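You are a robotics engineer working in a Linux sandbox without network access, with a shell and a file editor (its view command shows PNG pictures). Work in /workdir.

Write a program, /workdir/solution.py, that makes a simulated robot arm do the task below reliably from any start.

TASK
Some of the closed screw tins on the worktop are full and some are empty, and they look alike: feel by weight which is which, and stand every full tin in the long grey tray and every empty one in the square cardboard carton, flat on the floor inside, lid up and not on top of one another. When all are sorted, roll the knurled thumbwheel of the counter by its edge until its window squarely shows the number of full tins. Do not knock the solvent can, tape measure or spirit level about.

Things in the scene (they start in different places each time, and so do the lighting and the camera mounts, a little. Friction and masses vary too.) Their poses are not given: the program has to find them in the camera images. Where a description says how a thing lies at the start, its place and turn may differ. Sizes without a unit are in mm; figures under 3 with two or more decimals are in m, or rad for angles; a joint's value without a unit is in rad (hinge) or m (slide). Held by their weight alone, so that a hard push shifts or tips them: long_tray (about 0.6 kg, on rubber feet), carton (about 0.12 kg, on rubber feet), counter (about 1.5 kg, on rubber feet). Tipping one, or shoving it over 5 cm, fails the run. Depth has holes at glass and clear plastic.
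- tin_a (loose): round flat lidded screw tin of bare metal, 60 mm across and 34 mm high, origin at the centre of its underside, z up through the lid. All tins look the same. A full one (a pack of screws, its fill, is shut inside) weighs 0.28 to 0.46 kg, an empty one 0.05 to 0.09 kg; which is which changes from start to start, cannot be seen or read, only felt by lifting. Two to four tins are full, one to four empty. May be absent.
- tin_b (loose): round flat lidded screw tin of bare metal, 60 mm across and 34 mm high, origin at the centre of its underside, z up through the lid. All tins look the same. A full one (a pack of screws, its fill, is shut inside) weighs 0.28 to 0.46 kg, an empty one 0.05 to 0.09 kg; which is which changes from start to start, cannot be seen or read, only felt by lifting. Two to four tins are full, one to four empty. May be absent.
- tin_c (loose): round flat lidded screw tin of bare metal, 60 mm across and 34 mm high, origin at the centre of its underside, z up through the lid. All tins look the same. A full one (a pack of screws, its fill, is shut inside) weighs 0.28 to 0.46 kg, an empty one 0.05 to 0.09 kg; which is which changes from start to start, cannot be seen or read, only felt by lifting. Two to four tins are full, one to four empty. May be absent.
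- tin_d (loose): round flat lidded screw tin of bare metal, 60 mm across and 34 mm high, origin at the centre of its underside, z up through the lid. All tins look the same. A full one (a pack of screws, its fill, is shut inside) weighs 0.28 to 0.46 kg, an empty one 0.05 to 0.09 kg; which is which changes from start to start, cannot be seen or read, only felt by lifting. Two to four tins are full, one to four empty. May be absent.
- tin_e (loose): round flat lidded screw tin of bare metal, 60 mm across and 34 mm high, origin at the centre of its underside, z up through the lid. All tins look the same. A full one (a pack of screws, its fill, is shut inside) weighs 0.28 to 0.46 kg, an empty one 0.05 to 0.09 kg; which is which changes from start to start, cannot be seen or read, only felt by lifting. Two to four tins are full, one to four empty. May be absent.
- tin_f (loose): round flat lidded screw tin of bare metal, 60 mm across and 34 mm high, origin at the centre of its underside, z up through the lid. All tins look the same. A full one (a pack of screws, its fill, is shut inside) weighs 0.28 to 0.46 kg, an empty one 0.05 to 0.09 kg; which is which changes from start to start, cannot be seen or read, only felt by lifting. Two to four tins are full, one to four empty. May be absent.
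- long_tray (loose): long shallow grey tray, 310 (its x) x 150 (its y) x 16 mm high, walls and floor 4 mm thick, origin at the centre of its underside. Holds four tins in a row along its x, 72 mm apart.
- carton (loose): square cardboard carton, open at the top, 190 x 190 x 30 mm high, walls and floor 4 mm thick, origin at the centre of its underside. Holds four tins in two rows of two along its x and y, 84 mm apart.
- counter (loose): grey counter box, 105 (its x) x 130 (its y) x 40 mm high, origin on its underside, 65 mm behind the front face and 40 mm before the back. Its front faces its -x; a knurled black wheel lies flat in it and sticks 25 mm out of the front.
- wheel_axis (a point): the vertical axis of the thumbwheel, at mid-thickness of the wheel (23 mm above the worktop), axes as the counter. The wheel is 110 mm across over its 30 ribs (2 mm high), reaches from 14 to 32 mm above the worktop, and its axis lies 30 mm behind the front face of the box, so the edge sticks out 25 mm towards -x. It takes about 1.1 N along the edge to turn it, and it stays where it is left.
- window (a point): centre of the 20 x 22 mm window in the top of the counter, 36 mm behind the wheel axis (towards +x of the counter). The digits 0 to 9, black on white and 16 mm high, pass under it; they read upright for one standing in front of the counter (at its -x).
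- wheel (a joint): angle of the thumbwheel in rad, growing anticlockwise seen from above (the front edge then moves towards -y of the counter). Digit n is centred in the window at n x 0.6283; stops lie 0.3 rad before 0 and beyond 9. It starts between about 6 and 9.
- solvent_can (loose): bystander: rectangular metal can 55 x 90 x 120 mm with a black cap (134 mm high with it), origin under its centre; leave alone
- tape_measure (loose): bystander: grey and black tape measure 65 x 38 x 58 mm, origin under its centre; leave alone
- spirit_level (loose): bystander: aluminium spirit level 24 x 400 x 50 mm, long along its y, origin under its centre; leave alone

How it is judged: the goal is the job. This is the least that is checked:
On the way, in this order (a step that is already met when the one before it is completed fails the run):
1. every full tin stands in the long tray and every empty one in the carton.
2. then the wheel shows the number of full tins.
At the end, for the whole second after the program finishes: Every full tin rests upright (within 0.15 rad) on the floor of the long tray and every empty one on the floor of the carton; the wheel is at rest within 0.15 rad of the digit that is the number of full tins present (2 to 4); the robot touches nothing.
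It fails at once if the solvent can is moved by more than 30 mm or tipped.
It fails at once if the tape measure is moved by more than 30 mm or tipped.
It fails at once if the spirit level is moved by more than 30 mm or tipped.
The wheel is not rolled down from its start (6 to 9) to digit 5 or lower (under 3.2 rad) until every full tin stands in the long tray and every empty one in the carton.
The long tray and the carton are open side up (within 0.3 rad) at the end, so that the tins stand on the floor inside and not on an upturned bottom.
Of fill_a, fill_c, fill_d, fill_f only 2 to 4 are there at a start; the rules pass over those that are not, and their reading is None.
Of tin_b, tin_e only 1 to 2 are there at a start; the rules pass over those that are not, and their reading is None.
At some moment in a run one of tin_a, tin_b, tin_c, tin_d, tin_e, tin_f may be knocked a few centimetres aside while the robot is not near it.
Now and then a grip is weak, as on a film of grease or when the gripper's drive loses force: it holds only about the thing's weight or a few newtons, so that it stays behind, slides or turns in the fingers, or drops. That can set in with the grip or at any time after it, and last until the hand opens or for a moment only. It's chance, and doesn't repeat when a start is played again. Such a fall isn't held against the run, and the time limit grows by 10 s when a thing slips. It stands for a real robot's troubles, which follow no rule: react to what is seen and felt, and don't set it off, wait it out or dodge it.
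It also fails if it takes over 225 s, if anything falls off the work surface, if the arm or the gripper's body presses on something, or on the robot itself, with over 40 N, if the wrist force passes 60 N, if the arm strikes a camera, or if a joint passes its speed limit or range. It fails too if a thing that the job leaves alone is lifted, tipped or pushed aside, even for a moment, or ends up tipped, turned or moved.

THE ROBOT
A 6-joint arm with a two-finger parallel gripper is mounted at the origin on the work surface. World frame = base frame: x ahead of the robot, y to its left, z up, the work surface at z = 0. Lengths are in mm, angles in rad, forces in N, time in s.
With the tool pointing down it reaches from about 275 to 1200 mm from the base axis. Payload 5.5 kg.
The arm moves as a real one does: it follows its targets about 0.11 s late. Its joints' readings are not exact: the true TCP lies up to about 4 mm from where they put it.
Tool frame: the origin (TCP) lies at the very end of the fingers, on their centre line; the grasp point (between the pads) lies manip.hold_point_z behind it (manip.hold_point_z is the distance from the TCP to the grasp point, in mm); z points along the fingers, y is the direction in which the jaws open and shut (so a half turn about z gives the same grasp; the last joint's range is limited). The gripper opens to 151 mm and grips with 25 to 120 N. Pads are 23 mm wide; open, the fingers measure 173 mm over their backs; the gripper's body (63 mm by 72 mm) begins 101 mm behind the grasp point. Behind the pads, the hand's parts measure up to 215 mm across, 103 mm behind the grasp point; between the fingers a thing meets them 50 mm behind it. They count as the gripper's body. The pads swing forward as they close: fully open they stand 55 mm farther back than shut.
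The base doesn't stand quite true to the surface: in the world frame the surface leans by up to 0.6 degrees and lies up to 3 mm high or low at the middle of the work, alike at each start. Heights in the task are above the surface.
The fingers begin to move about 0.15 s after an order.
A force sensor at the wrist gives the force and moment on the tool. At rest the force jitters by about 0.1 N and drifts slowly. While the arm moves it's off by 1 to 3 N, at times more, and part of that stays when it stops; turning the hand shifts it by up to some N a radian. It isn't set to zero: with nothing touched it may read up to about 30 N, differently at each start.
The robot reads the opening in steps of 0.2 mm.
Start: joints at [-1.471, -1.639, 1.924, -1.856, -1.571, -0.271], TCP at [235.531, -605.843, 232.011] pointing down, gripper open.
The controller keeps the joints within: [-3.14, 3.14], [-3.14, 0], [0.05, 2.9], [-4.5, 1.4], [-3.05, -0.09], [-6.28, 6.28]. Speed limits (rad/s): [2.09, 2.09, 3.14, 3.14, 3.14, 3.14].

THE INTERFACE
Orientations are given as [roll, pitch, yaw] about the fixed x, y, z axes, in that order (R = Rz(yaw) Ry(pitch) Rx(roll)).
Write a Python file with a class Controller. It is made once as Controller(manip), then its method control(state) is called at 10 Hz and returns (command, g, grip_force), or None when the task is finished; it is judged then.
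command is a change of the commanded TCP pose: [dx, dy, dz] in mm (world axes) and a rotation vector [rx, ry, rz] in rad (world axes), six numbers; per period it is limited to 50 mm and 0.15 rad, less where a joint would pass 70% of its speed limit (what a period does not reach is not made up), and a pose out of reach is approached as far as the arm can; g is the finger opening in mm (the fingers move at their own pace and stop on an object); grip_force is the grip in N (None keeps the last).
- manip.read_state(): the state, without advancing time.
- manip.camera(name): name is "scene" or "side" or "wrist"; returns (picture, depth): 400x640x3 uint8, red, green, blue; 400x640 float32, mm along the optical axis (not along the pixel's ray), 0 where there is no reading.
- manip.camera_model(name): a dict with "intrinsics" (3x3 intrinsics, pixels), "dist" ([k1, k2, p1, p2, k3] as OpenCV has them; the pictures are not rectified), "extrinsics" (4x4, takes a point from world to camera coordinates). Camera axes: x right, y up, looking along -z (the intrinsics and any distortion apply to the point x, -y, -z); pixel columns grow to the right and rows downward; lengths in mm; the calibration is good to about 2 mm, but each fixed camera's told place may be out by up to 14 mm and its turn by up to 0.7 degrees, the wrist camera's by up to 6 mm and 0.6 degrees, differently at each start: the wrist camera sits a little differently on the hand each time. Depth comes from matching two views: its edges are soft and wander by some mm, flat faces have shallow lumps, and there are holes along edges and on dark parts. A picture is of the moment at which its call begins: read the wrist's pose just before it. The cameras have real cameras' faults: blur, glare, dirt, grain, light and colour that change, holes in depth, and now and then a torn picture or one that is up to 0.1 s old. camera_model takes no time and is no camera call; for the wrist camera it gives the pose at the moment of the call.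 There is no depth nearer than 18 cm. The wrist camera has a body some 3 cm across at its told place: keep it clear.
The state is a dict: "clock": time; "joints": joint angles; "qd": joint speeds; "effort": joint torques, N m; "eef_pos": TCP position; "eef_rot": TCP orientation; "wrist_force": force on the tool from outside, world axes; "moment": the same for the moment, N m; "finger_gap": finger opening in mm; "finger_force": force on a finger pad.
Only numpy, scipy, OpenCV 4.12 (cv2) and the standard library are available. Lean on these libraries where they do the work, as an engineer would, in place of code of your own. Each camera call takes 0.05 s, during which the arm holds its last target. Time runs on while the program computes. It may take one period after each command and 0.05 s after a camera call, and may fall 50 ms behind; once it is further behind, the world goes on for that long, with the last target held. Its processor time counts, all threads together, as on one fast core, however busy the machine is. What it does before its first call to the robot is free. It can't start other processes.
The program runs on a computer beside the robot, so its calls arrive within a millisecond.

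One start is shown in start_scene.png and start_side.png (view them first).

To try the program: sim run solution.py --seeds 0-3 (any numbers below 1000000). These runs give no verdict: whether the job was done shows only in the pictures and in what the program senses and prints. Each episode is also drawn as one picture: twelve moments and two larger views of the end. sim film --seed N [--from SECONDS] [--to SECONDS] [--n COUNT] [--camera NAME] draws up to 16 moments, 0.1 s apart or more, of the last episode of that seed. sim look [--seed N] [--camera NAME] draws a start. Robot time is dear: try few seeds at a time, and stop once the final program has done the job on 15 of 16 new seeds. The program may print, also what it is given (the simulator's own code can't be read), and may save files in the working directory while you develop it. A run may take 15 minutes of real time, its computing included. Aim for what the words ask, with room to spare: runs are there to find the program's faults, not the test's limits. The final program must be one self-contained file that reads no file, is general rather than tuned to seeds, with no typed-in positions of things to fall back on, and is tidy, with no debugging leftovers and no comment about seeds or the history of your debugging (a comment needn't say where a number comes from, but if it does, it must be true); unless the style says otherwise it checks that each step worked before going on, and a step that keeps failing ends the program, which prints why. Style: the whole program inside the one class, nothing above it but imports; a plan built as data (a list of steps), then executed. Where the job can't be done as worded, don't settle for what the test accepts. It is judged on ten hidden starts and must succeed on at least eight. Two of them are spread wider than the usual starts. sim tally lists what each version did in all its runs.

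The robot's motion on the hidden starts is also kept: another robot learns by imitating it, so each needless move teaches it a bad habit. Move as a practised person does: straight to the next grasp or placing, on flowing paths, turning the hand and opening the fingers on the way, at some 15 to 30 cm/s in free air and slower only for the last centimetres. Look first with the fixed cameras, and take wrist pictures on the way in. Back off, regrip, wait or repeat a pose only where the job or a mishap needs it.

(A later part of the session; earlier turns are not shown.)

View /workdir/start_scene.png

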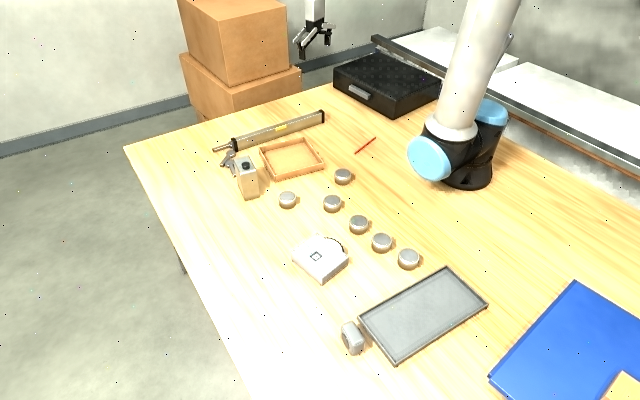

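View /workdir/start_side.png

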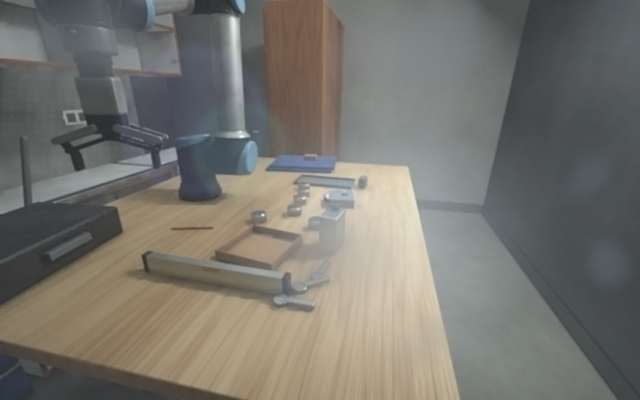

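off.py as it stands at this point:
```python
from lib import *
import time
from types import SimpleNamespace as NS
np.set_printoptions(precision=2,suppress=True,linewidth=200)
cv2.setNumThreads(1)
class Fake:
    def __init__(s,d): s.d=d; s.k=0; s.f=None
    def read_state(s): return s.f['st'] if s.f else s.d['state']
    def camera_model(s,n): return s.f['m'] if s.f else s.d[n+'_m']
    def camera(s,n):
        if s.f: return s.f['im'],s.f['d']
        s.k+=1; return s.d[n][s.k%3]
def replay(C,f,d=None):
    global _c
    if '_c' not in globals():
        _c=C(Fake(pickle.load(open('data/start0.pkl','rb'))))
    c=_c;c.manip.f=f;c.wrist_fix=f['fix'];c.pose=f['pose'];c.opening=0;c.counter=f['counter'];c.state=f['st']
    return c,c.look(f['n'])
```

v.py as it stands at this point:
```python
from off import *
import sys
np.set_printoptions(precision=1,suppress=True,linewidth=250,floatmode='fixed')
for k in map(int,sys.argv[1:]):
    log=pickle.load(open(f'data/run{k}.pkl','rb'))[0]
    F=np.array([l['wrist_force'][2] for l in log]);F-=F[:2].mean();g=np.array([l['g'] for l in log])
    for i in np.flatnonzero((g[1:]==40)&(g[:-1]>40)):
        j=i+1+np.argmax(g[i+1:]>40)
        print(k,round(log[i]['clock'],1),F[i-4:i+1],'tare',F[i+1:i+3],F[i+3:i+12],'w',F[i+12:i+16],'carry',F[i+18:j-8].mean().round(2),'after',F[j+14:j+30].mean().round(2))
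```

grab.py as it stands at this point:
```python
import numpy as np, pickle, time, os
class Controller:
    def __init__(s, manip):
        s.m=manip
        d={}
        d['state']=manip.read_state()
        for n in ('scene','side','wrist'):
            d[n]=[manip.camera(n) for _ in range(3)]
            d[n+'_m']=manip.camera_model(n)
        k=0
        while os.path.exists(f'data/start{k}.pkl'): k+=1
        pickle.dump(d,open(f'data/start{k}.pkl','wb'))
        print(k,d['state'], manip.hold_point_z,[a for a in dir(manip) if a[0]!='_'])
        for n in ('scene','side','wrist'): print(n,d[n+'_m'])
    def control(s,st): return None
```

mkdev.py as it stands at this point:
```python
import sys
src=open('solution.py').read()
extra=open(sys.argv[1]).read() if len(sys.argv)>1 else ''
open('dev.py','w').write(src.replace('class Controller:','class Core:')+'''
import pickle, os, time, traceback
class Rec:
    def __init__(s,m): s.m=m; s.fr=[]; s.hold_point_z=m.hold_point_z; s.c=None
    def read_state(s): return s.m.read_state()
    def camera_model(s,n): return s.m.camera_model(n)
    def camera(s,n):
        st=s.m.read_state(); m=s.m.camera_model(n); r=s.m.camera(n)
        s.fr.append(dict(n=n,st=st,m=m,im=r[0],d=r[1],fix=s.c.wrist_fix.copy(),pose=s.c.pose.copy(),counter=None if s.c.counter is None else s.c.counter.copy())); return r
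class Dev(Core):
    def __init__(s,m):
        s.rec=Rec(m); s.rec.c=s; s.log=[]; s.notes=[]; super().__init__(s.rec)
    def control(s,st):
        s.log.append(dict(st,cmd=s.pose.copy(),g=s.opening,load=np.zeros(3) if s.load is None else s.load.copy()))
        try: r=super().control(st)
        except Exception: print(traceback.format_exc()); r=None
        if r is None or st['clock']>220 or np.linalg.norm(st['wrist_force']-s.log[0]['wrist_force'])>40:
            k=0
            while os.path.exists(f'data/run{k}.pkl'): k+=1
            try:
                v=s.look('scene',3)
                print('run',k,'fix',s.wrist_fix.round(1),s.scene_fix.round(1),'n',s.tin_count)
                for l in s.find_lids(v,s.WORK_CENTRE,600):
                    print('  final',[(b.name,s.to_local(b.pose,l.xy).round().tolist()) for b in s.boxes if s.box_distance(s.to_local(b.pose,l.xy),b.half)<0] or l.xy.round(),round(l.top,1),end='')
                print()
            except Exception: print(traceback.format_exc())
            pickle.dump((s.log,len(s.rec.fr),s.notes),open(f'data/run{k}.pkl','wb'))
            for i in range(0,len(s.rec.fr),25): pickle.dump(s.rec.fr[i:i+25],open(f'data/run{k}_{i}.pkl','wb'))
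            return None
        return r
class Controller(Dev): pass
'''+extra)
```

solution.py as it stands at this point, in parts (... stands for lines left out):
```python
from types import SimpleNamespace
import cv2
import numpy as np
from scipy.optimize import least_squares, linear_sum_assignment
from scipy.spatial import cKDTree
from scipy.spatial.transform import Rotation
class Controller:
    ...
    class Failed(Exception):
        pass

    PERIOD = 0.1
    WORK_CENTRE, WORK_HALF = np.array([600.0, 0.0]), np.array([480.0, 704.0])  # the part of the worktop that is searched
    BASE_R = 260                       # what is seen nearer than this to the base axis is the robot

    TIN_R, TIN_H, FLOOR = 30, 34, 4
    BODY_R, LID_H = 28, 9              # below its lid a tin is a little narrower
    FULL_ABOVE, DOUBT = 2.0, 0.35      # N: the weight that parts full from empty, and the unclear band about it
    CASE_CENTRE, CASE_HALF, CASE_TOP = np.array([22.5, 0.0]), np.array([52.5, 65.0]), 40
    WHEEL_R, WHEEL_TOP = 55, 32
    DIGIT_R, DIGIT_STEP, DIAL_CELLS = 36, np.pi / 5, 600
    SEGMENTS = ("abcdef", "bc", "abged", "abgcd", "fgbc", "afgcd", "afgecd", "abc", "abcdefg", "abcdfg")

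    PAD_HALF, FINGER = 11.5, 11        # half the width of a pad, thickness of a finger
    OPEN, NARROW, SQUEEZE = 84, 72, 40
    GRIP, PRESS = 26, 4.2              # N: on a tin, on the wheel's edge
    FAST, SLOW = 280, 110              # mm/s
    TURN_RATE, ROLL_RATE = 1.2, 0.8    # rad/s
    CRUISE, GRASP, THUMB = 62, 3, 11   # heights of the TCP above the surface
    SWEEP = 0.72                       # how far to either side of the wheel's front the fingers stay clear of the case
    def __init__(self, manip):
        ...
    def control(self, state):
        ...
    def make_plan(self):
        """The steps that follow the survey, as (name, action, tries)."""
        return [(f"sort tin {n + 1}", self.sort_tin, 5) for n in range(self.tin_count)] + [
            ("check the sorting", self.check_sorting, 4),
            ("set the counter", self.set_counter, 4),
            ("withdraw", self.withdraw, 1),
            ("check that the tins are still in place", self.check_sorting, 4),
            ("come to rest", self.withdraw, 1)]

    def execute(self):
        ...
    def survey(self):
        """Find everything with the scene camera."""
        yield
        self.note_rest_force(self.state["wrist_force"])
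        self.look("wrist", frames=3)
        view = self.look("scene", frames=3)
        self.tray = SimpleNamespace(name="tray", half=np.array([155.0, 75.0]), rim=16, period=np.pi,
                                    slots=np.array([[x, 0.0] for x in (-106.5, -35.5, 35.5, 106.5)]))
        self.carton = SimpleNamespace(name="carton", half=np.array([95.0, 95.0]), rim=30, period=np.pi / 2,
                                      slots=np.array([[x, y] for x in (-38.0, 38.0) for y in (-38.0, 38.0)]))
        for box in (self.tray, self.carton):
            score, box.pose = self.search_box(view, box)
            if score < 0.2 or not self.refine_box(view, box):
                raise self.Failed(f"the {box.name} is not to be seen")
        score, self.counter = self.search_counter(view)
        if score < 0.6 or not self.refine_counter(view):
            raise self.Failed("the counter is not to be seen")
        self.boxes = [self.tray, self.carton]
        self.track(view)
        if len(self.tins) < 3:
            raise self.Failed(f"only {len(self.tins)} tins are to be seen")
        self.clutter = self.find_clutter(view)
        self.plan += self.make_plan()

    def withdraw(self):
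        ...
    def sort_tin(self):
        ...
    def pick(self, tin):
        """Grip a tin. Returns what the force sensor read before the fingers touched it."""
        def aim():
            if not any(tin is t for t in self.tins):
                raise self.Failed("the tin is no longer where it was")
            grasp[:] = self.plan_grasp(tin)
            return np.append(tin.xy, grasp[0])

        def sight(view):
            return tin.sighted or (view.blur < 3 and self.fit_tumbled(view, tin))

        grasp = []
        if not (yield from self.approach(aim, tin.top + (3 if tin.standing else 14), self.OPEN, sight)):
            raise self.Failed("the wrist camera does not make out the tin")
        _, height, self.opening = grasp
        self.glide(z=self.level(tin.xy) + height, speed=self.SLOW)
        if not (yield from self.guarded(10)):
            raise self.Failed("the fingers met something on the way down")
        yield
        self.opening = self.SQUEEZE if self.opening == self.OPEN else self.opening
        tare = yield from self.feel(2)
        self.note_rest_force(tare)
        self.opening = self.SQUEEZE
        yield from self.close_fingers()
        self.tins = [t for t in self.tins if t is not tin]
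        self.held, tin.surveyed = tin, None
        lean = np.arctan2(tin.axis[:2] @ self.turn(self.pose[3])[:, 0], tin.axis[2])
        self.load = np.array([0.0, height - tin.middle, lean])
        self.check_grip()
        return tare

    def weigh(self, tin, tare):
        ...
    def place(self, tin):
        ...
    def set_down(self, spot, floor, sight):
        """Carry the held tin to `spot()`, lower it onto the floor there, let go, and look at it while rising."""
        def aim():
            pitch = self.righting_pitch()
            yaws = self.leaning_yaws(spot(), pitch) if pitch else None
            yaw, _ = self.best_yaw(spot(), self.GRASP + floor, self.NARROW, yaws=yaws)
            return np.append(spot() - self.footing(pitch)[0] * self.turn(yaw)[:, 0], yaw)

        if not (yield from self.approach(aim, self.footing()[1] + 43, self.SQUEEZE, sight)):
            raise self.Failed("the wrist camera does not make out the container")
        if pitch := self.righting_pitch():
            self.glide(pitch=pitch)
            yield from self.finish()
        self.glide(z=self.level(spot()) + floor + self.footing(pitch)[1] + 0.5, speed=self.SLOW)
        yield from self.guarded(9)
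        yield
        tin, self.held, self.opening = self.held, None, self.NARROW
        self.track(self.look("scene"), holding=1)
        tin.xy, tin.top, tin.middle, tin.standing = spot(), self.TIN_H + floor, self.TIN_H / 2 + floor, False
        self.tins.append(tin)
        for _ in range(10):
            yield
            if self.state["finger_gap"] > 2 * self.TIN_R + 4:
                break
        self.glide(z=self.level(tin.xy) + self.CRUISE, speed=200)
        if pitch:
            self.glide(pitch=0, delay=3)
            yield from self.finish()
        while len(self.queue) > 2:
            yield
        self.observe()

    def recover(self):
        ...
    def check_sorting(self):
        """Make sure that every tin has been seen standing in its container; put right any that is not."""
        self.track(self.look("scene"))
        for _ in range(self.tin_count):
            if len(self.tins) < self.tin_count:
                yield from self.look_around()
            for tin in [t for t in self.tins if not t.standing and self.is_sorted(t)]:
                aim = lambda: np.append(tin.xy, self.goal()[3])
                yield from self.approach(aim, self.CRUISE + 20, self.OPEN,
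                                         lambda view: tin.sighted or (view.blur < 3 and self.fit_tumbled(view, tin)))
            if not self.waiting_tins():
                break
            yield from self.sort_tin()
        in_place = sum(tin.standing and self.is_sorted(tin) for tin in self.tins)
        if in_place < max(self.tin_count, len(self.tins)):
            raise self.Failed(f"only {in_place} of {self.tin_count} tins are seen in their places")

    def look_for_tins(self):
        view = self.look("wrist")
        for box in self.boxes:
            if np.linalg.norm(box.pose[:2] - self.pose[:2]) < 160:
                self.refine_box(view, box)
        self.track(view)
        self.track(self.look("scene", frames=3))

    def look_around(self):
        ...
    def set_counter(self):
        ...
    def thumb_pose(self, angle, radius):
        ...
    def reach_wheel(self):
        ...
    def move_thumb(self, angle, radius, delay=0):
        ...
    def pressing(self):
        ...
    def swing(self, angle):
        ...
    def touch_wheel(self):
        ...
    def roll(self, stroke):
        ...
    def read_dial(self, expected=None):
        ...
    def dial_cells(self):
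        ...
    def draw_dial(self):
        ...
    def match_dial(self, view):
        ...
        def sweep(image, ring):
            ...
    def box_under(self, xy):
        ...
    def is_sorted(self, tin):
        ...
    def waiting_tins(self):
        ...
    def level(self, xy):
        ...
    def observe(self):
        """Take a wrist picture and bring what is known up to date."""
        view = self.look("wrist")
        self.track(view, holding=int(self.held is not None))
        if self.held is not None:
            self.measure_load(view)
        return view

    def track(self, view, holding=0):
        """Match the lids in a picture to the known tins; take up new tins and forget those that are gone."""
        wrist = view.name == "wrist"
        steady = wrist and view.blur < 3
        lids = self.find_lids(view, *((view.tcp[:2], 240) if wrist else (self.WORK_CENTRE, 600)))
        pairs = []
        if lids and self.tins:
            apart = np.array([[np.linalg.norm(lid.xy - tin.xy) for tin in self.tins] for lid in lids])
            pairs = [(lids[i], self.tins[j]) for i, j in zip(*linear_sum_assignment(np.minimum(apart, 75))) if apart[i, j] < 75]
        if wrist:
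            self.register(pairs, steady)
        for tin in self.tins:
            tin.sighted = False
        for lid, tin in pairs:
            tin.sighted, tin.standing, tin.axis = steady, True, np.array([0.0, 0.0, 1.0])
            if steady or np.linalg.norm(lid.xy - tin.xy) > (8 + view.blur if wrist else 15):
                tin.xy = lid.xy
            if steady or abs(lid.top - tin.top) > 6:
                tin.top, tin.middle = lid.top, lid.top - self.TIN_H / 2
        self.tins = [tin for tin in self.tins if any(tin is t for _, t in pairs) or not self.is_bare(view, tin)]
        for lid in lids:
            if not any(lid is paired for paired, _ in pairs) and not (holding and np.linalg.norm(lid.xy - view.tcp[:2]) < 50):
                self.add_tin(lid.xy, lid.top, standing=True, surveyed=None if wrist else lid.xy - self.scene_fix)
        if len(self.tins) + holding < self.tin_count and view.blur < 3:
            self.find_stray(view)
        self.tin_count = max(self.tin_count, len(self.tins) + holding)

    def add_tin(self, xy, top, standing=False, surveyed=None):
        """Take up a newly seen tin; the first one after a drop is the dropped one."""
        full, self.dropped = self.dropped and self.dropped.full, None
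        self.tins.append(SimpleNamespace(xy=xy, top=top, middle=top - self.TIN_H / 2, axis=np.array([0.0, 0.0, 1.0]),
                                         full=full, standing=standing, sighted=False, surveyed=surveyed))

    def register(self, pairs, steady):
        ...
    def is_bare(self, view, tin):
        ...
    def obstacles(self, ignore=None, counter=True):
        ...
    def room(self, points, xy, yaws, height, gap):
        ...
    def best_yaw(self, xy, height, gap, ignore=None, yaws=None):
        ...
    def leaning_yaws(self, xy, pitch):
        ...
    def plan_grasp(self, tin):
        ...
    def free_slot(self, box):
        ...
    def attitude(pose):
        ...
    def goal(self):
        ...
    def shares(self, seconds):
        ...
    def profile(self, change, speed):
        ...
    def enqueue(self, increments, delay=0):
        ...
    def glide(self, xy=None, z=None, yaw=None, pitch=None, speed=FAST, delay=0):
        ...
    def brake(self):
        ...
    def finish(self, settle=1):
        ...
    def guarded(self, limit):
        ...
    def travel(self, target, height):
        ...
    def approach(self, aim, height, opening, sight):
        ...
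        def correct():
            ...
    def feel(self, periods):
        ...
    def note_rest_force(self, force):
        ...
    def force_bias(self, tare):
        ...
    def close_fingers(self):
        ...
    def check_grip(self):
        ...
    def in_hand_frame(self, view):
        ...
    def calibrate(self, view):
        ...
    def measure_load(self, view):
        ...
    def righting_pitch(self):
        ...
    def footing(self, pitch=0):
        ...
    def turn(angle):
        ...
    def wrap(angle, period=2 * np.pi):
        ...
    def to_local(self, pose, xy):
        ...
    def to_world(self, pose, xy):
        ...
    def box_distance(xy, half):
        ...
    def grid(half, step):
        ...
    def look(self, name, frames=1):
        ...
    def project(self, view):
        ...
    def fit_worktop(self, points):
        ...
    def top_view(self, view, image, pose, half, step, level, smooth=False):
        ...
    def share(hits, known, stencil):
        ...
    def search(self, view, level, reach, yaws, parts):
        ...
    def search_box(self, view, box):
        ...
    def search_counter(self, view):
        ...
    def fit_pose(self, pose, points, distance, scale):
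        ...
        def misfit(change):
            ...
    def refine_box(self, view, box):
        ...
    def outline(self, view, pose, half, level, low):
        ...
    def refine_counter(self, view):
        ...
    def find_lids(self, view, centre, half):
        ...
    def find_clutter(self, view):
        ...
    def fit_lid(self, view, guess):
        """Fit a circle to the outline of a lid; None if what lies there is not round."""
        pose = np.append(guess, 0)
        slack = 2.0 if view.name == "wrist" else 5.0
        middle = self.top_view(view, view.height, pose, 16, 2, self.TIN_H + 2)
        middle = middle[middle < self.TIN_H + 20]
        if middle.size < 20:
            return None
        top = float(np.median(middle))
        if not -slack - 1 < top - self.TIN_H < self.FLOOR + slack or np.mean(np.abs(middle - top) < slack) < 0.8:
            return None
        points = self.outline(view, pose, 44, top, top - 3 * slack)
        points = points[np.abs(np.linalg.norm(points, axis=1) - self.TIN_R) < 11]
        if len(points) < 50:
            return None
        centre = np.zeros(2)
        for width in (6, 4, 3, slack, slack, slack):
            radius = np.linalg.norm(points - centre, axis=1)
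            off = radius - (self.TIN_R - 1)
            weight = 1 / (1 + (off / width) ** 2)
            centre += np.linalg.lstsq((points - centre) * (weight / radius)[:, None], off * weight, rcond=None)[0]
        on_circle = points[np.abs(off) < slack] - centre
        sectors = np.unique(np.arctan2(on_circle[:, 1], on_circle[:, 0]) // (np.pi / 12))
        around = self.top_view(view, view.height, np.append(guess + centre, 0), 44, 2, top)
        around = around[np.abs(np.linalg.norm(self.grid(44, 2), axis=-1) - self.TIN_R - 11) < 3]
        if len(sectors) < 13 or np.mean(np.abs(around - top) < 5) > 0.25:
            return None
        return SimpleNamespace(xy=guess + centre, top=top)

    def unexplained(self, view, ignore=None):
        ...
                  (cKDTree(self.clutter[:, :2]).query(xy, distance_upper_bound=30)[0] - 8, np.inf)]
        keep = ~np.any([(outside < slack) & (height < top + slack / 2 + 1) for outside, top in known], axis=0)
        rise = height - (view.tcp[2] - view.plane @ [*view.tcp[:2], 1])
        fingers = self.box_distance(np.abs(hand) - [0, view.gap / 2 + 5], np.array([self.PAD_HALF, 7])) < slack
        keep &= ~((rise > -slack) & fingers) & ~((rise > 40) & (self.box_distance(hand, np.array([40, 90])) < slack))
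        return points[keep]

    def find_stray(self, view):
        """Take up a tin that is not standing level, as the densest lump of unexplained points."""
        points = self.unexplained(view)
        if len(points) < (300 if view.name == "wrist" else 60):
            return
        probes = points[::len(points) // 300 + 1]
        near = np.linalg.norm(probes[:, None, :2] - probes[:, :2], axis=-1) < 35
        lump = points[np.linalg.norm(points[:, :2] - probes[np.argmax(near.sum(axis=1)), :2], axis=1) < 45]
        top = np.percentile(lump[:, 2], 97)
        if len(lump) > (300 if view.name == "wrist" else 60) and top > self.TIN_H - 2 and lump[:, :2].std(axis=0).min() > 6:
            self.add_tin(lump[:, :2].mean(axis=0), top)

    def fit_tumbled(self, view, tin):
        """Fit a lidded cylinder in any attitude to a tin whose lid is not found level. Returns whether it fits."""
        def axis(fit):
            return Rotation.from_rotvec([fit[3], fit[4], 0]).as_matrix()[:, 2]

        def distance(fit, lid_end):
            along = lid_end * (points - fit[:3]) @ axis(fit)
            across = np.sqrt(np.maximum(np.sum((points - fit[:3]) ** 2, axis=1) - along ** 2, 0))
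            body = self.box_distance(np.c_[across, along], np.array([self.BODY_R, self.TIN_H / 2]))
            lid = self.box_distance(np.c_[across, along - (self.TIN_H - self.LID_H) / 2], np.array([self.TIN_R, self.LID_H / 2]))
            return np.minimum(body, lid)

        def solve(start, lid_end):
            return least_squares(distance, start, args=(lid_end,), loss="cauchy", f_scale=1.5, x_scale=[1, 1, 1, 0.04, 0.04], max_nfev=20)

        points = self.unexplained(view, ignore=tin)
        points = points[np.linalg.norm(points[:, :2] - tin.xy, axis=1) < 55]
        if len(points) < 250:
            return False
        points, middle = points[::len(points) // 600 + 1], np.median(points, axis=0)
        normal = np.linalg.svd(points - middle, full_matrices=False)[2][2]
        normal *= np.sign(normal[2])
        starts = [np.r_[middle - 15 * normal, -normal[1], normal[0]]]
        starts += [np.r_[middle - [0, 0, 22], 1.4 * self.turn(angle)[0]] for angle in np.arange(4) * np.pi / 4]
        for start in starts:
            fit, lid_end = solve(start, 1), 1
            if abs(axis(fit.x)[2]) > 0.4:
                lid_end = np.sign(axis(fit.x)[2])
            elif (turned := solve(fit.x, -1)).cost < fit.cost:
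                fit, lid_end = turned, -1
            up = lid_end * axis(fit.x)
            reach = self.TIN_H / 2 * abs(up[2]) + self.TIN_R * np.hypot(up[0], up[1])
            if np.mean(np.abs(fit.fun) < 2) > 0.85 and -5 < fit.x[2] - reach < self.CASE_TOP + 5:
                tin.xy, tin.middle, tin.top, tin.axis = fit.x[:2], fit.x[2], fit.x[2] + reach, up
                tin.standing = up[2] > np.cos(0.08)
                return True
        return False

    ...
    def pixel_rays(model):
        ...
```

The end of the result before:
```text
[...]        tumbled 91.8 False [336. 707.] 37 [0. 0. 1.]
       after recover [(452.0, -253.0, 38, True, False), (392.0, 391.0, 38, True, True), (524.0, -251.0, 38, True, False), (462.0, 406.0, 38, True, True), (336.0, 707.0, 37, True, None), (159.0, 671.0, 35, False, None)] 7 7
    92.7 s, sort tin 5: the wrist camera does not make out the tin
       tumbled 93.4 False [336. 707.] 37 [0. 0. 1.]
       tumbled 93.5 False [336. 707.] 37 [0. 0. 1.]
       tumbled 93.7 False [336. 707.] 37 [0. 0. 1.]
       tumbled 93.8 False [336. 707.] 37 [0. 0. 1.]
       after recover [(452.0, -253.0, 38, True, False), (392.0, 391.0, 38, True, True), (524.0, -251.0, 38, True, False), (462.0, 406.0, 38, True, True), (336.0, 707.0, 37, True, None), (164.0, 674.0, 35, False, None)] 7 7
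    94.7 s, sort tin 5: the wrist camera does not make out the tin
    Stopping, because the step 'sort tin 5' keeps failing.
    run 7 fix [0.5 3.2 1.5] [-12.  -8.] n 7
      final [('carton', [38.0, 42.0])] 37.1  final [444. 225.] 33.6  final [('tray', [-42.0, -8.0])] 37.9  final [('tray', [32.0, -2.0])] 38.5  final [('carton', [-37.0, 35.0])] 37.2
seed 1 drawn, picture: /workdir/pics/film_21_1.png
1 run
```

```bash
cd /workdir; python3 - <<'E'
s=open('solution.py').read()
s=s.replace('''        if len(sectors) < 13 or np.mean(np.abs(around - top) < 5) > 0.25:
            return None
        return SimpleNamespace(xy=guess + centre, top=top)''','''        if len(sectors) < 9:
            return None
        return SimpleNamespace(xy=guess + centre, top=top,sec=len(sectors),hi=np.mean(np.abs(around - top) < 5),hi2=np.mean(np.abs(around - top) < 9),lo=np.mean(around<top-12))''')
open('t0.py','w').write(s)
E
cat > v.py <<'E'
from off import *
from t0 import Controller
R={'scene':[],'wrist':[]}
for k in range(1,8):
    log,fr,notes=load(k)
    for f in fr:
        if f['counter'] is None: f['counter']=fr[8]['counter']
        c,v=replay(Controller,f)
        for l in c.find_lids(v,*((v.tcp[:2],240) if f['n']=='wrist' else (c.WORK_CENTRE,600))):
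            R[f['n']].append([k,f['st']['clock'],*l.xy,l.top,l.sec,l.hi,l.hi2,l.lo])
for n,r in R.items():
    r=np.array(r);false=r[:,3]>500
    print(n,len(r),false.sum());print(r[false])
    print(np.percentile(r[~false][:,4:],[0,1,5,25,50,95,99,100],axis=0))
    print(r[~false&((r[:,5]<13)|(r[:,7]>.25))][:25])
E
python3 v.py
```

```text
scene 748 116
[[  1.     0.35 503.25 ...   0.41   0.42   0.44]
 [  1.     0.4  504.38 ...   0.39   0.4    0.47]
 [  1.     0.45 504.07 ...   0.4    0.41   0.47]
 ...
 [  7.    94.88 519.75 ...   0.34   0.35   0.42]
 [  7.    94.93 518.43 ...   0.34   0.35   0.42]
 [  7.    94.98 518.84 ...   0.34   0.35   0.41]]
[[31.04  9.    0.    0.    0.41]
 [31.87 11.    0.    0.    0.46]
 [32.67 14.55  0.    0.    0.72]
 [33.69 19.    0.    0.    0.91]
 [36.74 20.    0.    0.01  0.97]
 [38.93 24.    0.07  0.13  1.  ]
 [39.81 24.    0.1   0.17  1.  ]
 [41.16 24.    0.15  0.21  1.  ]]
[[   1.     16.31  392.29  351.44   37.81   11.      0.03    0.12    0.51]
 [   1.     40.06  253.16  370.58   37.74   11.      0.1     0.16    0.63]
 [   2.     35.03  456.85  369.52   39.28   10.      0.08    0.14    0.56]
 [   3.     21.93  398.39  401.08   38.62   11.      0.1     0.21    0.43]
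 [   3.     36.93  329.75  386.93   38.37   11.      0.12    0.19    0.43]
 [   4.      8.88  439.35  366.     38.18    9.      0.06    0.11    0.45]
 [   4.     35.67  621.37 -224.06   40.73   12.      0.1     0.14    0.63]
 [   4.     43.42  578.48  376.7    38.69   11.      0.02    0.08    0.43]
 [   4.     43.42  655.67  375.92   39.3    12.      0.04    0.12    0.54]
 [   5.     22.03  454.2   402.52   39.64    9.      0.1     0.12    0.48]
 [   5.     28.98  595.84  396.8    38.67   12.      0.03    0.07    0.52]
 [   5.     37.13  591.54  399.87   37.12   12.      0.06    0.11    0.45]
 [   5.     37.13  669.77  396.84   40.28   10.      0.06    0.11    0.41]
 [   6.     62.91  286.84  362.27   39.09   12.      0.11    0.18    0.6 ]
 [   6.     75.66  585.64 -258.12   37.25   12.      0.01    0.02    0.52]
 [   6.     75.76  584.88 -257.29   37.21   11.      0.01    0.02    0.53]
 [   7.     80.58  474.41  414.     40.2    10.      0.04    0.09    0.65]]
wrist 486 23
[[  1.     8.46 483.71 560.1   36.1   10.     0.53   0.55   0.14]
 [  1.    10.51 506.93 562.95  35.92   9.     0.47   0.5    0.4 ]
 [  1.    15.36 509.89 564.2   36.09   9.     0.46   0.48   0.44]
 [  5.    21.18 505.63 566.23  35.83  10.     0.33   0.33   0.39]
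 [  6.    25.76 505.9  565.06  35.9   10.     0.47   0.5    0.48]
 [  6.    27.36 507.68 565.82  36.02  11.     0.48   0.5    0.45]
 [  6.    49.71 161.2  524.62  35.21   9.     0.47   0.49   0.45]
 [  7.    43.43 505.12 558.97  35.69  13.     0.23   0.23   0.41]
 [  7.    43.88 503.83 562.65  35.52  10.     0.25   0.26   0.39]
 [  7.    48.08 515.04 566.03  35.54  12.     0.18   0.18   0.46]
 [  7.    86.93 507.53 569.03  33.87  11.     0.14   0.14   0.5 ]
 [  7.    87.38 508.67 570.68  35.28   9.     0.12   0.13   0.4 ]
 [  7.    87.53 508.09 570.95  35.09  11.     0.14   0.14   0.43]
 [  7.    89.38 507.7  566.69  35.49   9.     0.1    0.1    0.37]
 [  7.    89.68 508.97 570.86  35.1    9.     0.17   0.17   0.43]
 [  7.    89.68 325.57 649.38  33.62  11.     0.14   0.14   0.  ]
 [  7.    91.38 136.75 770.63  33.02  10.     0.41   0.41   0.44]
 [  7.    91.53 508.22 570.79  35.08  10.     0.13   0.13   0.41]
 [  7.    91.68 507.98 570.83  35.05  10.     0.16   0.17   0.42]
 [  7.    91.68 323.43 646.16  33.58  10.     0.16   0.16   0.  ]
 [  7.    93.53 508.2  571.39  35.19   9.     0.13   0.13   0.41]
 [  7.    93.68 508.61 570.49  34.93  10.     0.16   0.17   0.42]
 [  7.    93.68 325.61 648.95  33.28  11.     0.14   0.14   0.  ]]
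[[32.63  9.    0.    0.    0.09]
 [33.04  9.62  0.    0.    0.33]
 [33.43 12.    0.    0.    0.46]
 [33.87 18.    0.    0.    0.61]
 [34.2  24.    0.    0.    0.8 ]
 [38.37 24.    0.09  0.1   1.  ]
 [38.5  24.    0.12  0.13  1.  ]
 [38.69 24.    0.15  0.17  1.  ]]
[[   2.      2.78  420.14 -121.22   33.8    10.      0.      0.      0.46]
 [   2.     16.33  507.86  104.76   34.01   10.      0.      0.      0.36]
 [   2.     18.28  508.46  104.04   33.91   10.      0.      0.      0.38]
 [   2.     19.93  528.61 -203.71   37.91    9.      0.      0.      0.42]
 [   2.     42.13  535.26 -198.49   38.41   11.      0.      0.      0.55]
 [   2.     46.28  535.24 -198.63   38.69   11.      0.      0.      0.56]
 [   2.     50.43  535.46 -198.46   38.53   10.      0.      0.      0.58]
 [   2.     50.98  535.48 -198.     38.28    9.      0.      0.      0.54]
 [   2.     51.23  535.74 -197.99   38.16    9.      0.      0.      0.53]
 [   3.     14.08  544.99  215.1    33.87   11.      0.      0.      0.48]
 [   4.      2.88  531.73  -74.75   33.68   11.      0.      0.      0.45]
 [   4.     12.78  437.5   363.51   36.67   12.      0.      0.      0.42]
 [   4.     50.02  613.39 -232.72   38.18   11.      0.      0.      0.47]
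 [   4.     53.48  613.07 -232.6    38.05   11.      0.      0.      0.47]
 [   4.     53.73  612.95 -232.89   38.1    11.      0.      0.      0.47]
 [   5.      8.58  459.94  -97.82   33.86    9.      0.      0.      0.34]
 [   5.      9.43  459.91  -96.27   33.68   12.      0.      0.      0.6 ]
 [   5.     17.63  421.58   20.84   33.75   10.      0.      0.      0.46]
 [   5.     19.58  421.67   20.84   33.71   11.      0.      0.      0.47]
 [   5.     19.58  519.19  402.79   38.25   12.      0.      0.      0.44]
 [   6.     14.96  577.37  102.93   34.12   12.      0.      0.      0.45]
 [   6.     21.56  487.48  175.49   32.93   10.      0.12    0.12    0.19]
 [   6.     25.31  443.92   87.     34.13   12.      0.      0.      0.5 ]
 [   6.     36.96  577.5   106.18   34.28   12.      0.      0.      0.47]
 [   6.     46.06  483.23  346.44   37.28   11.      0.      0.      0.48]]
```

```bash
cd /workdir; cat >> v.py <<'E'
r=np.array(R['scene']);f=r[r[:,3]>500];print('false scene',np.percentile(f[:,5:],[0,5,50,95,100],axis=0));print(f[f[:,7]<.27])
t=r[(r[:,3]<500)&(r[:,1]<.6)];print('survey true',len(t),np.percentile(t[:,4:],[0,5,50,95,100],axis=0))
E
python3 v.py | sed -n '/false scene/,$p'
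```

```text
false scene [[ 9.    0.22  0.22  0.36]
 [11.    0.34  0.35  0.41]
 [12.    0.38  0.38  0.45]
 [12.    0.43  0.45  0.53]
 [13.    0.44  0.46  0.54]]
[[  5.    28.98 513.14 560.42  34.65   9.     0.22   0.22   0.36]]
survey true 111 [[31.04 16.    0.    0.    0.84]
 [31.96 18.    0.    0.    0.94]
 [33.44 21.    0.    0.    0.99]
 [34.78 24.    0.    0.03  1.  ]
 [35.3  24.    0.08  0.11  1.  ]]
```

```bash
cd /workdir; python3 - <<'E'
s=open('solution.py').read()
def rep(a,b,n=1):
    global s
    assert s.count(a)==n,(a,s.count(a)); s=s.replace(a,b)
def between(a,b,new):
    global s
    i=s.index(a);j=s.index(b,i);s=s[:i]+new+s[j:]
rep('''        if len(sectors) < 13 or np.mean(np.abs(around - top) < 5) > 0.25:
            return None
        return SimpleNamespace(xy=guess + centre, top=top)''','''        if len(sectors) < 12 or np.mean(np.abs(around - top) < 9) > 0.25:
            return None
        return SimpleNamespace(xy=guess + centre, top=top, sure=len(sectors) >= 15 and np.mean(around < top - 12) > 0.62)''')
rep('''        self.track(view)
        if len(self.tins) < 3:''','''        self.tins = []
        for lid in self.find_lids(view, self.WORK_CENTRE, 600):
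            if lid.sure:
                self.add_tin(lid.xy, lid.top, standing=True, surveyed=lid.xy)
        while len(self.tins) < self.MOST_TINS and self.find_stray(view, tallest=self.TIN_H + 8):
            pass
        self.tin_count = len(self.tins)
        if len(self.tins) < 3:''')
rep("    TIN_R, TIN_H, FLOOR = 30, 34, 4\n","    TIN_R, TIN_H, FLOOR, MOST_TINS = 30, 34, 4, 6\n")
between("        for lid in lids:\n            if not any(lid is paired","    def add_tin",'''        for lid in lids:
            new = lid.sure and not any(lid is paired for paired, _ in pairs)
            in_hand = holding and np.linalg.norm(lid.xy - view.tcp[:2]) < 50
            if new and not in_hand and len(self.tins) + holding < (self.MOST_TINS if steady else self.tin_count):
                self.add_tin(lid.xy, lid.top, standing=True)
        if len(self.tins) + holding < self.tin_count and view.blur < 3 and not holding:
            self.find_stray(view, tallest=110)
        self.tin_count = max(self.tin_count, len(self.tins) + holding)

''')
rep('''        full, self.dropped = self.dropped and self.dropped.full, None
''','''        full, self.dropped = self.dropped and self.dropped.full, None
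        self.clutter = self.clutter[np.linalg.norm(self.clutter[:, :2] - xy, axis=1) > (self.TIN_R + 15) * standing]
''')
between("    def find_stray(self","    def fit_tumbled",'''    def find_stray(self, view, tallest):
        """Take up a tin whose lid was not found, as a lone lump of unexplained points. Returns whether there is one."""
        points, least = self.unexplained(view), 300 if view.name == "wrist" else 50
        if len(points) < least:
            return False
        tree, probes = cKDTree(points[:, :2]), points[::len(points) // 250 + 1, :2]
        inside, about = (tree.query_ball_point(probes, radius, return_length=True) for radius in (42, 75))
        for k in np.argsort(-inside):
            if inside[k] > least and about[k] < 1.2 * inside[k]:
                lump = points[tree.query_ball_point(probes[k], 45)]
                top = np.percentile(lump[:, 2], 95)
                if self.TIN_H - 3 < top < tallest and lump[:, :2].std(axis=0).min() > 6:
                    self.add_tin(lump[:, :2].mean(axis=0), top)
                    return True
        return False

''')
rep('''        if not (yield from self.approach(aim, tin.top + (3 if tin.standing else 14), self.OPEN, sight)):
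''','''        if not (yield from self.approach(aim, tin.top + (3 if tin.standing else 14), self.OPEN, sight)):
            if not tin.standing and tin.full is None and self.dropped is None:
                self.dismiss(tin)
''') if 0 else None
open('solution.py','w').write(s)
E
grep -n "def pick" -A32 solution.py
cat > v.py <<'E'
from off import *
from solution import Controller
class Miss(Controller):
    def find_lids(s,*a):
        L=super().find_lids(*a); s.gone=L[s.i%len(L)].xy; del L[s.i%len(L)]; return L
for k in range(8):
    d=pickle.load(open(f'data/start{k}.pkl','rb'));t=time.time();c=Controller(Fake(d));list(c.survey())
    print(k,round(time.time()-t,2),len(c.tins),[t.standing for t in c.tins].count(False),end=' | ')
    for i in range(6):
        c=Miss(Fake(d));c.i=i;list(c.survey());print(len(c.tins),np.linalg.norm(c.tins[-1].xy-c.gone).round(),end='; ')
    print()
E
python3 v.py
```

```text
144:    def pick(self, tin):
145-        """Grip a tin. Returns what the force sensor read before the fingers touched it."""
146-        def aim():
147-            if not any(tin is t for t in self.tins):
148-                raise self.Failed("the tin is no longer where it was")
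149-            grasp[:] = self.plan_grasp(tin)
150-            return np.append(tin.xy, grasp[0])
151-
152-        def sight(view):
153-            return tin.sighted or (view.blur < 3 and self.fit_tumbled(view, tin))
154-
155-        grasp = []
156-        if not (yield from self.approach(aim, tin.top + (3 if tin.standing else 14), self.OPEN, sight)):
157-            raise self.Failed("the wrist camera does not make out the tin")
158-        _, height, self.opening = grasp
159-        self.glide(z=self.level(tin.xy) + height, speed=self.SLOW)
160-        if not (yield from self.guarded(10)):
161-            raise self.Failed("the fingers met something on the way down")
162-        yield
163-        self.opening = self.SQUEEZE if self.opening == self.OPEN else self.opening
164-        tare = yield from self.feel(2)
165-        self.note_rest_force(tare)
166-        self.opening = self.SQUEEZE
167-        yield from self.close_fingers()
168-        self.tins = [t for t in self.tins if t is not tin]
169-        self.held, tin.surveyed = tin, None
170-        lean = np.arctan2(tin.axis[:2] @ self.turn(self.pose[3])[:, 0], tin.axis[2])
171-        self.load = np.array([0.0, height - tin.middle, lean])
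172-        self.check_grip()
173-        return tare
174-
175-    def weigh(self, tin, tare):
176-        """Lift the tin clear and feel its weight."""
0 0.81 5 0 | 5 6.0; 5 5.0; 5 6.0; 5 1.0; 5 1.0; 5 6.0; 
1 0.94 5 0 | 5 6.0; 5 2.0; 5 6.0; 5 4.0; 5 1.0; 5 6.0; 
2 0.82 6 0 | 6 2.0; 6 5.0; 6 6.0; 6 3.0; 6 7.0; 6 6.0; 
3 0.88 6 0 | 6 6.0; 6 4.0; 6 6.0; 6 5.0; 6 5.0; 6 2.0; 
4 1.0 5 0 | 5 2.0; 5 5.0; 5 10.0; 5 10.0; 5 5.0; 5 2.0; 
5 0.86 6 0 | 6 7.0; 6 4.0; 6 4.0; 6 1.0; 6 1.0; 6 8.0; 
6 1.11 5 0 | 5 4.0; 5 5.0; 5 1.0; 5 3.0; 5 6.0; 5 4.0; 
7 0.87 5 0 | 5 4.0; 5 1.0; 5 2.0; 5 7.0; 5 3.0; 5 4.0;
```

```bash
cd /workdir; python3 - <<'E'
s=open('solution.py').read()
def rep(a,b,n=1):
    global s
    assert s.count(a)==n,(a,s.count(a)); s=s.replace(a,b)
def between(a,b,new):
    global s
    i=s.index(a);j=s.index(b,i);s=s[:i]+new+s[j:]
between("    def pick(self, tin):","        self.tins = [t for t in self.tins if t is not tin]\n        self.held, tin.surveyed",'''    def pick(self, tin):
        """Grip a tin. Returns what the force sensor read before the fingers touched it."""
        def aim():
            if not any(tin is t for t in self.tins):
                raise self.Failed("the tin is no longer where it was")
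            grasp.yaw, grasp.height, grasp.gap = self.plan_grasp(tin)
            return np.append(tin.xy, grasp.yaw)

        grasp = SimpleNamespace(gap=self.plan_grasp(tin)[2])
        hover = tin.top + (3 if tin.standing else 14)
        if not (yield from self.approach(aim, hover, grasp.gap, lambda view: self.sight_tin(view, tin))):
            if tin.doubtful and len(self.tins) > self.tin_count:
                self.tins = [t for t in self.tins if t is not tin]
            raise self.Failed("the wrist camera does not make out the tin")
        self.opening = grasp.gap
        self.glide(z=self.level(tin.xy) + grasp.height, speed=self.SLOW)
        if not (yield from self.guarded(10)):
            raise self.Failed("the fingers met something on the way down")
        yield
        if grasp.gap == self.OPEN:  # from this far open, the fingers reach the tin only after the reading
            self.opening = self.SQUEEZE
        tare = yield from self.feel(2)
        self.note_rest_force(tare)
        self.opening = self.SQUEEZE
        yield from self.close_fingers()
''')
rep("[0.0, height - tin.middle, lean]","[0.0, grasp.height - tin.middle, lean]")
rep('''                yield from self.approach(aim, self.CRUISE + 20, self.OPEN,
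                                         lambda view: tin.sighted or (view.blur < 3 and self.fit_tumbled(view, tin)))''','''                yield from self.approach(aim, self.CRUISE + 20, self.OPEN, lambda view: self.sight_tin(view, tin))''')
rep('''    def track(self, view, holding=0):''','''    def sight_tin(self, view, tin):
        return tin.sighted or (view.blur < 3 and self.fit_tumbled(view, tin))

    def track(self, view):''')
rep("self.track(view, holding=int(self.held is not None))","self.track(view)")
rep('''        wrist = view.name == "wrist"
        steady''','''        wrist, holding = view.name == "wrist", self.held is not None
        steady''')
rep('''            new = lid.sure and not any(lid is paired for paired, _ in pairs)
            in_hand = holding and np.linalg.norm(lid.xy - view.tcp[:2]) < 50
            if new and not in_hand and''','''            new = lid.sure and not any(lid is paired for paired, _ in pairs)
            if new and''')
rep("self.tin_count = max(self.tin_count, len(self.tins) + holding)","self.tin_count = max(self.tin_count, sum(not tin.doubtful for tin in self.tins) + holding)")
rep("tin.sighted, tin.standing, tin.axis = steady, True, np.array([0.0, 0.0, 1.0])","tin.sighted, tin.standing, tin.doubtful, tin.axis = steady, True, False, np.array([0.0, 0.0, 1.0])")
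rep("full=full, standing=standing, sighted=False,","full=full, standing=standing, doubtful=not standing, sighted=False,")
rep("tin.standing = up[2] > np.cos(0.08)","tin.standing, tin.doubtful = up[2] > np.cos(0.08), False")
rep('''        self.track(self.look("scene"), holding=1)
        tin.xy, tin.top, tin.middle, tin.standing = spot(), self.TIN_H + floor, self.TIN_H / 2 + floor, False
        self.tins.append(tin)
''','''        tin.xy, tin.top, tin.middle = spot(), self.TIN_H + floor, self.TIN_H / 2 + floor
        self.tins.append(tin)
        self.track(self.look("scene"))
        tin.standing = False  # until it has been seen so out of the fingers
''')
rep('''        while len(self.tins) < self.MOST_TINS and self.find_stray(view, tallest=self.TIN_H + 8):
            pass
        self.tin_count = len(self.tins)
''','''        self.tin_count = len(self.tins)
        for _ in range(self.MOST_TINS - self.tin_count):
            if not self.find_stray(view, tallest=self.TIN_H + 8):
                break
''')
rep("for n in range(self.tin_count)] + [","for n in range(len(self.tins))] + [")
open('solution.py','w').write(s)
m=open('mkdev.py').read()
m=m.replace("    def control(s,st):\n","""    def track(s,v):
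        b=[(t,t.xy-s.scene_fix) for t in s.tins]; super().track(v)
        for t,xy in b:
            if not any(t is u for u in s.tins): print('   gone',round(s.state['clock'],1),v.name,xy.round())
            elif np.linalg.norm(t.xy-s.scene_fix-xy)>13: print('   moved',round(s.state['clock'],1),v.name,round(v.blur),xy.round(),(t.xy-s.scene_fix-xy).round())
        for t in s.tins:
            if not any(t is u for u,_ in b): print('   new',round(s.state['clock'],1),v.name,t.xy.round(),round(t.top),t.standing)
    def fit_tumbled(s,v,t):
        r=super().fit_tumbled(v,t); print('   tumbled',round(s.state['clock'],1),r,t.xy.round(),round(t.top),t.axis.round(2)); return r
    def read_dial(s,expected=None):
        t=s.state['clock'];a=yield from super().read_dial(expected); s.reads=getattr(s,'reads',[])+[(round(float(a/s.DIGIT_STEP),2),round(s.state['clock']-t,1))]; return a
    def control(s,st):
""").replace("'n',s.tin_count)","'n',s.tin_count,getattr(s,'reads',0))")
open('mkdev.py','w').write(m)
E
python3 mkdev.py; sim run dev.py --seeds 10-15
```

```text
seed 10: ran (57.44 s, 0.44 s of it while the program computed)
  peaks (forces smoothed over 0.04 s; joint_speed as a share of its limit): {'wrist_N': 9.95, 'joint_speed': 0.51}
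  printed:
    5.8 s: a tin of 0.46 N, empty
    12.6 s: a tin of 3.22 N, full
    19.9 s: a tin of 3.31 N, full
    26.5 s: a tin of 3.94 N, full
    33.6 s: a tin of 0.65 N, empty
    41.5 s: a tin of 3.53 N, full
    47.9 s: the counter shows 7.13 and is to show 4
    54.9 s: the counter shows 4.03
    Done.
    run 9 fix [ 2.1  3.  -1.7] [ -4.5 -18.2] n 6 [(7.13, 0.0), (5.6, 0.0), (4.05, 0.0), (4.03, 0.0)]
      final [('tray', [103.0, -2.0])] 38.9  final [('tray', [31.0, -3.0])] 37.3  final [('carton', [-39.0, 36.0])] 39.7  final [('tray', [-106.0, -1.0])] 39.0  final [('carton', [37.0, 39.0])] 38.0  final [('tray', [-39.0, -2.0])] 38.7
seed 11: ran (57.48 s, 0.47 s of it while the program computed)
  peaks (forces smoothed over 0.04 s; joint_speed as a share of its limit): {'wrist_N': 8.52, 'joint_speed': 0.5}
  printed:
    6.5 s: a tin of 4.28 N, full
    14.0 s: a tin of 0.84 N, empty
       moved 16.7 wrist 1 [641. -98.] [ -7. -12.]
    22.1 s: a tin of 2.97 N, full
       moved 23.9 wrist 27 [484. 148.] [55. 31.]
       moved 24.3 wrist 1 [538. 179.] [ -1. -16.]
    29.6 s: a tin of 0.91 N, empty
    37.7 s: a tin of 4.09 N, full
    44.3 s: the counter shows 7.82 and is to show 3
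    54.9 s: the counter shows 3.02
    Done.
    run 8 fix [ 3.4 -2.9 -0.5] [-1.9 -1.4] n 5 [(7.82, 0.0), (6.25, 0.0), (4.65, 0.0), (3.02, 0.0), (3.02, 0.0)]
      final [('tray', [104.0, -2.0])] 37.7  final [('tray', [34.0, -3.0])] 38.5  final [('tray', [-39.0, -5.0])] 39.4  final [('carton', [-37.0, 33.0])] 36.7  final [('carton', [42.0, 35.0])] 39.4
seed 12: ran (62.93 s, 0.38 s of it while the program computed)
  peaks (forces smoothed over 0.04 s; joint_speed as a share of its limit): {'wrist_N': 9.22, 'joint_speed': 0.41}
  printed:
    5.3 s: a tin of 4.08 N, full
       new 13.0 wrist [466. 201.] 34 True
    13.0 s, sort tin 2: the tin has slipped from the fingers
    16.0 s: a tin of 0.70 N, empty
    24.1 s: a tin of 4.25 N, full
       moved 27.1 scene 0 [ 421. -346.] [27.  3.]
    31.5 s: a tin of 3.01 N, full
    38.8 s: a tin of 0.78 N, empty
    46.6 s: a tin of 3.61 N, full
    54.0 s: the counter shows 6.98 and is to show 4
    60.4 s: the counter shows 4.00
    Done.
    run 11 fix [-3.1 -0.2  3.2] [-5.1 -7.3] n 6 [(6.98, 0.0), (5.53, 0.0), (4.02, 0.0), (4.0, 0.0)]
      final [('tray', [103.0, -2.0])] 39.3  final [('tray', [34.0, -1.0])] 38.5  final [('carton', [71.0, 57.0])] 38.6  final [('tray', [-110.0, -4.0])] 37.6  final [('tray', [-40.0, -4.0])] 39.8
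seed 13: ran (63.65 s, 0.5 s of it while the program computed)
  peaks (forces smoothed over 0.04 s; joint_speed as a share of its limit): {'wrist_N': 8.96, 'joint_speed': 0.39}
  printed:
    5.7 s: a tin of 3.40 N, full
    13.7 s: a tin of 1.11 N, empty
    20.9 s: a tin of 0.91 N, empty
    27.7 s: a tin of 0.85 N, empty
    35.4 s: a tin of 4.25 N, full
    43.1 s: a tin of 0.86 N, empty
    50.5 s: the counter shows 6.72 and is to show 2
    61.1 s: the counter shows 2.00
    Done.
    run 10 fix [-1.8 -4.1  3. ] [  1.9 -10.5] n 6 [(6.72, 0.0), (5.17, 0.0), (3.62, 0.0), (2.02, 0.0), (2.0, 0.0)]
      final [('tray', [34.0, -3.0])] 37.7  final [('tray', [-106.0, -3.0])] 39.1  final [('carton', [-38.0, 31.0])] 37.3  final [('carton', [-36.0, -37.0])] 36.2  final [('carton', [41.0, 44.0])] 35.8  final [('carton', [38.0, -43.0])] 38.4
seed 14: ran (55.33 s, 0.73 s of it while the program computed)
  peaks (forces smoothed over 0.04 s; joint_speed as a share of its limit): {'wrist_N': 9.21, 'joint_speed': 0.5}
  printed:
    5.6 s: a tin of 1.36 N, empty
    12.1 s: a tin of 3.68 N, full
    20.2 s: a tin of 0.94 N, empty
    27.7 s: a tin of 0.63 N, empty
    35.6 s: a tin of 3.77 N, full
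    42.0 s: the counter shows 6.77 and is to show 2
    52.8 s: the counter shows 2.02
    Done.
    run 12 fix [ 0.9 -2.1  1.2] [ -6.4 -19.2] n 5 [(6.77, 0.0), (5.25, 0.0), (3.67, 0.0), (2.02, 0.0), (2.02, 0.0)]
      final [('tray', [27.0, -6.0])] 38.8  final [('tray', [98.0, -5.0])] 37.9  final [('carton', [39.0, 34.0])] 39.8  final [('carton', [-43.0, -47.0])] 37.2  final [('carton', [-36.0, 29.0])] 37.9
seed 15: ran (60.31 s, 0.56 s of it while the program computed)
  peaks (forces smoothed over 0.04 s; joint_speed as a share of its limit): {'wrist_N': 8.54, 'joint_speed': 0.51}
  printed:
    5.8 s: a tin of 0.67 N, empty
    12.1 s: a tin of 0.71 N, empty
    18.8 s: a tin of 2.95 N, full
    25.8 s: a tin of 0.87 N, empty
    34.1 s: a tin of 3.84 N, full
       moved 36.5 scene 0 [ 568. -230.] [ 19. -20.]
    40.9 s: a tin of 3.51 N, full
    46.7 s: the counter shows 8.08 and is to show 3
    57.8 s: the counter shows 3.03
    Done.
    run 13 fix [-1.8  4.7  3.4] [  3.7 -11. ] n 6 [(8.08, 0.0), (6.43, 0.0), (4.73, 0.0), (3.03, 0.0), (3.03, 0.0)]
      final [('tray', [105.0, -2.0])] 37.3  final [('carton', [-42.0, 36.0])] 37.6  final [('tray', [-107.0, -3.0])] 37.3  final [('tray', [-36.0, -3.0])] 37.4  final [('carton', [61.0, 21.0])] 39.9  final [('carton', [-40.0, -39.0])] 36.2
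seed 10 drawn, picture: /workdir/pics/film_27_10.png
seed 11 drawn, picture: /workdir/pics/film_27_11.png
seed 12 drawn, picture: /workdir/pics/film_27_12.png
seed 13 drawn, picture: /workdir/pics/film_27_13.png
seed 14 drawn, picture: /workdir/pics/film_27_14.png
seed 15 drawn, picture: /workdir/pics/film_27_15.png
6 run
```

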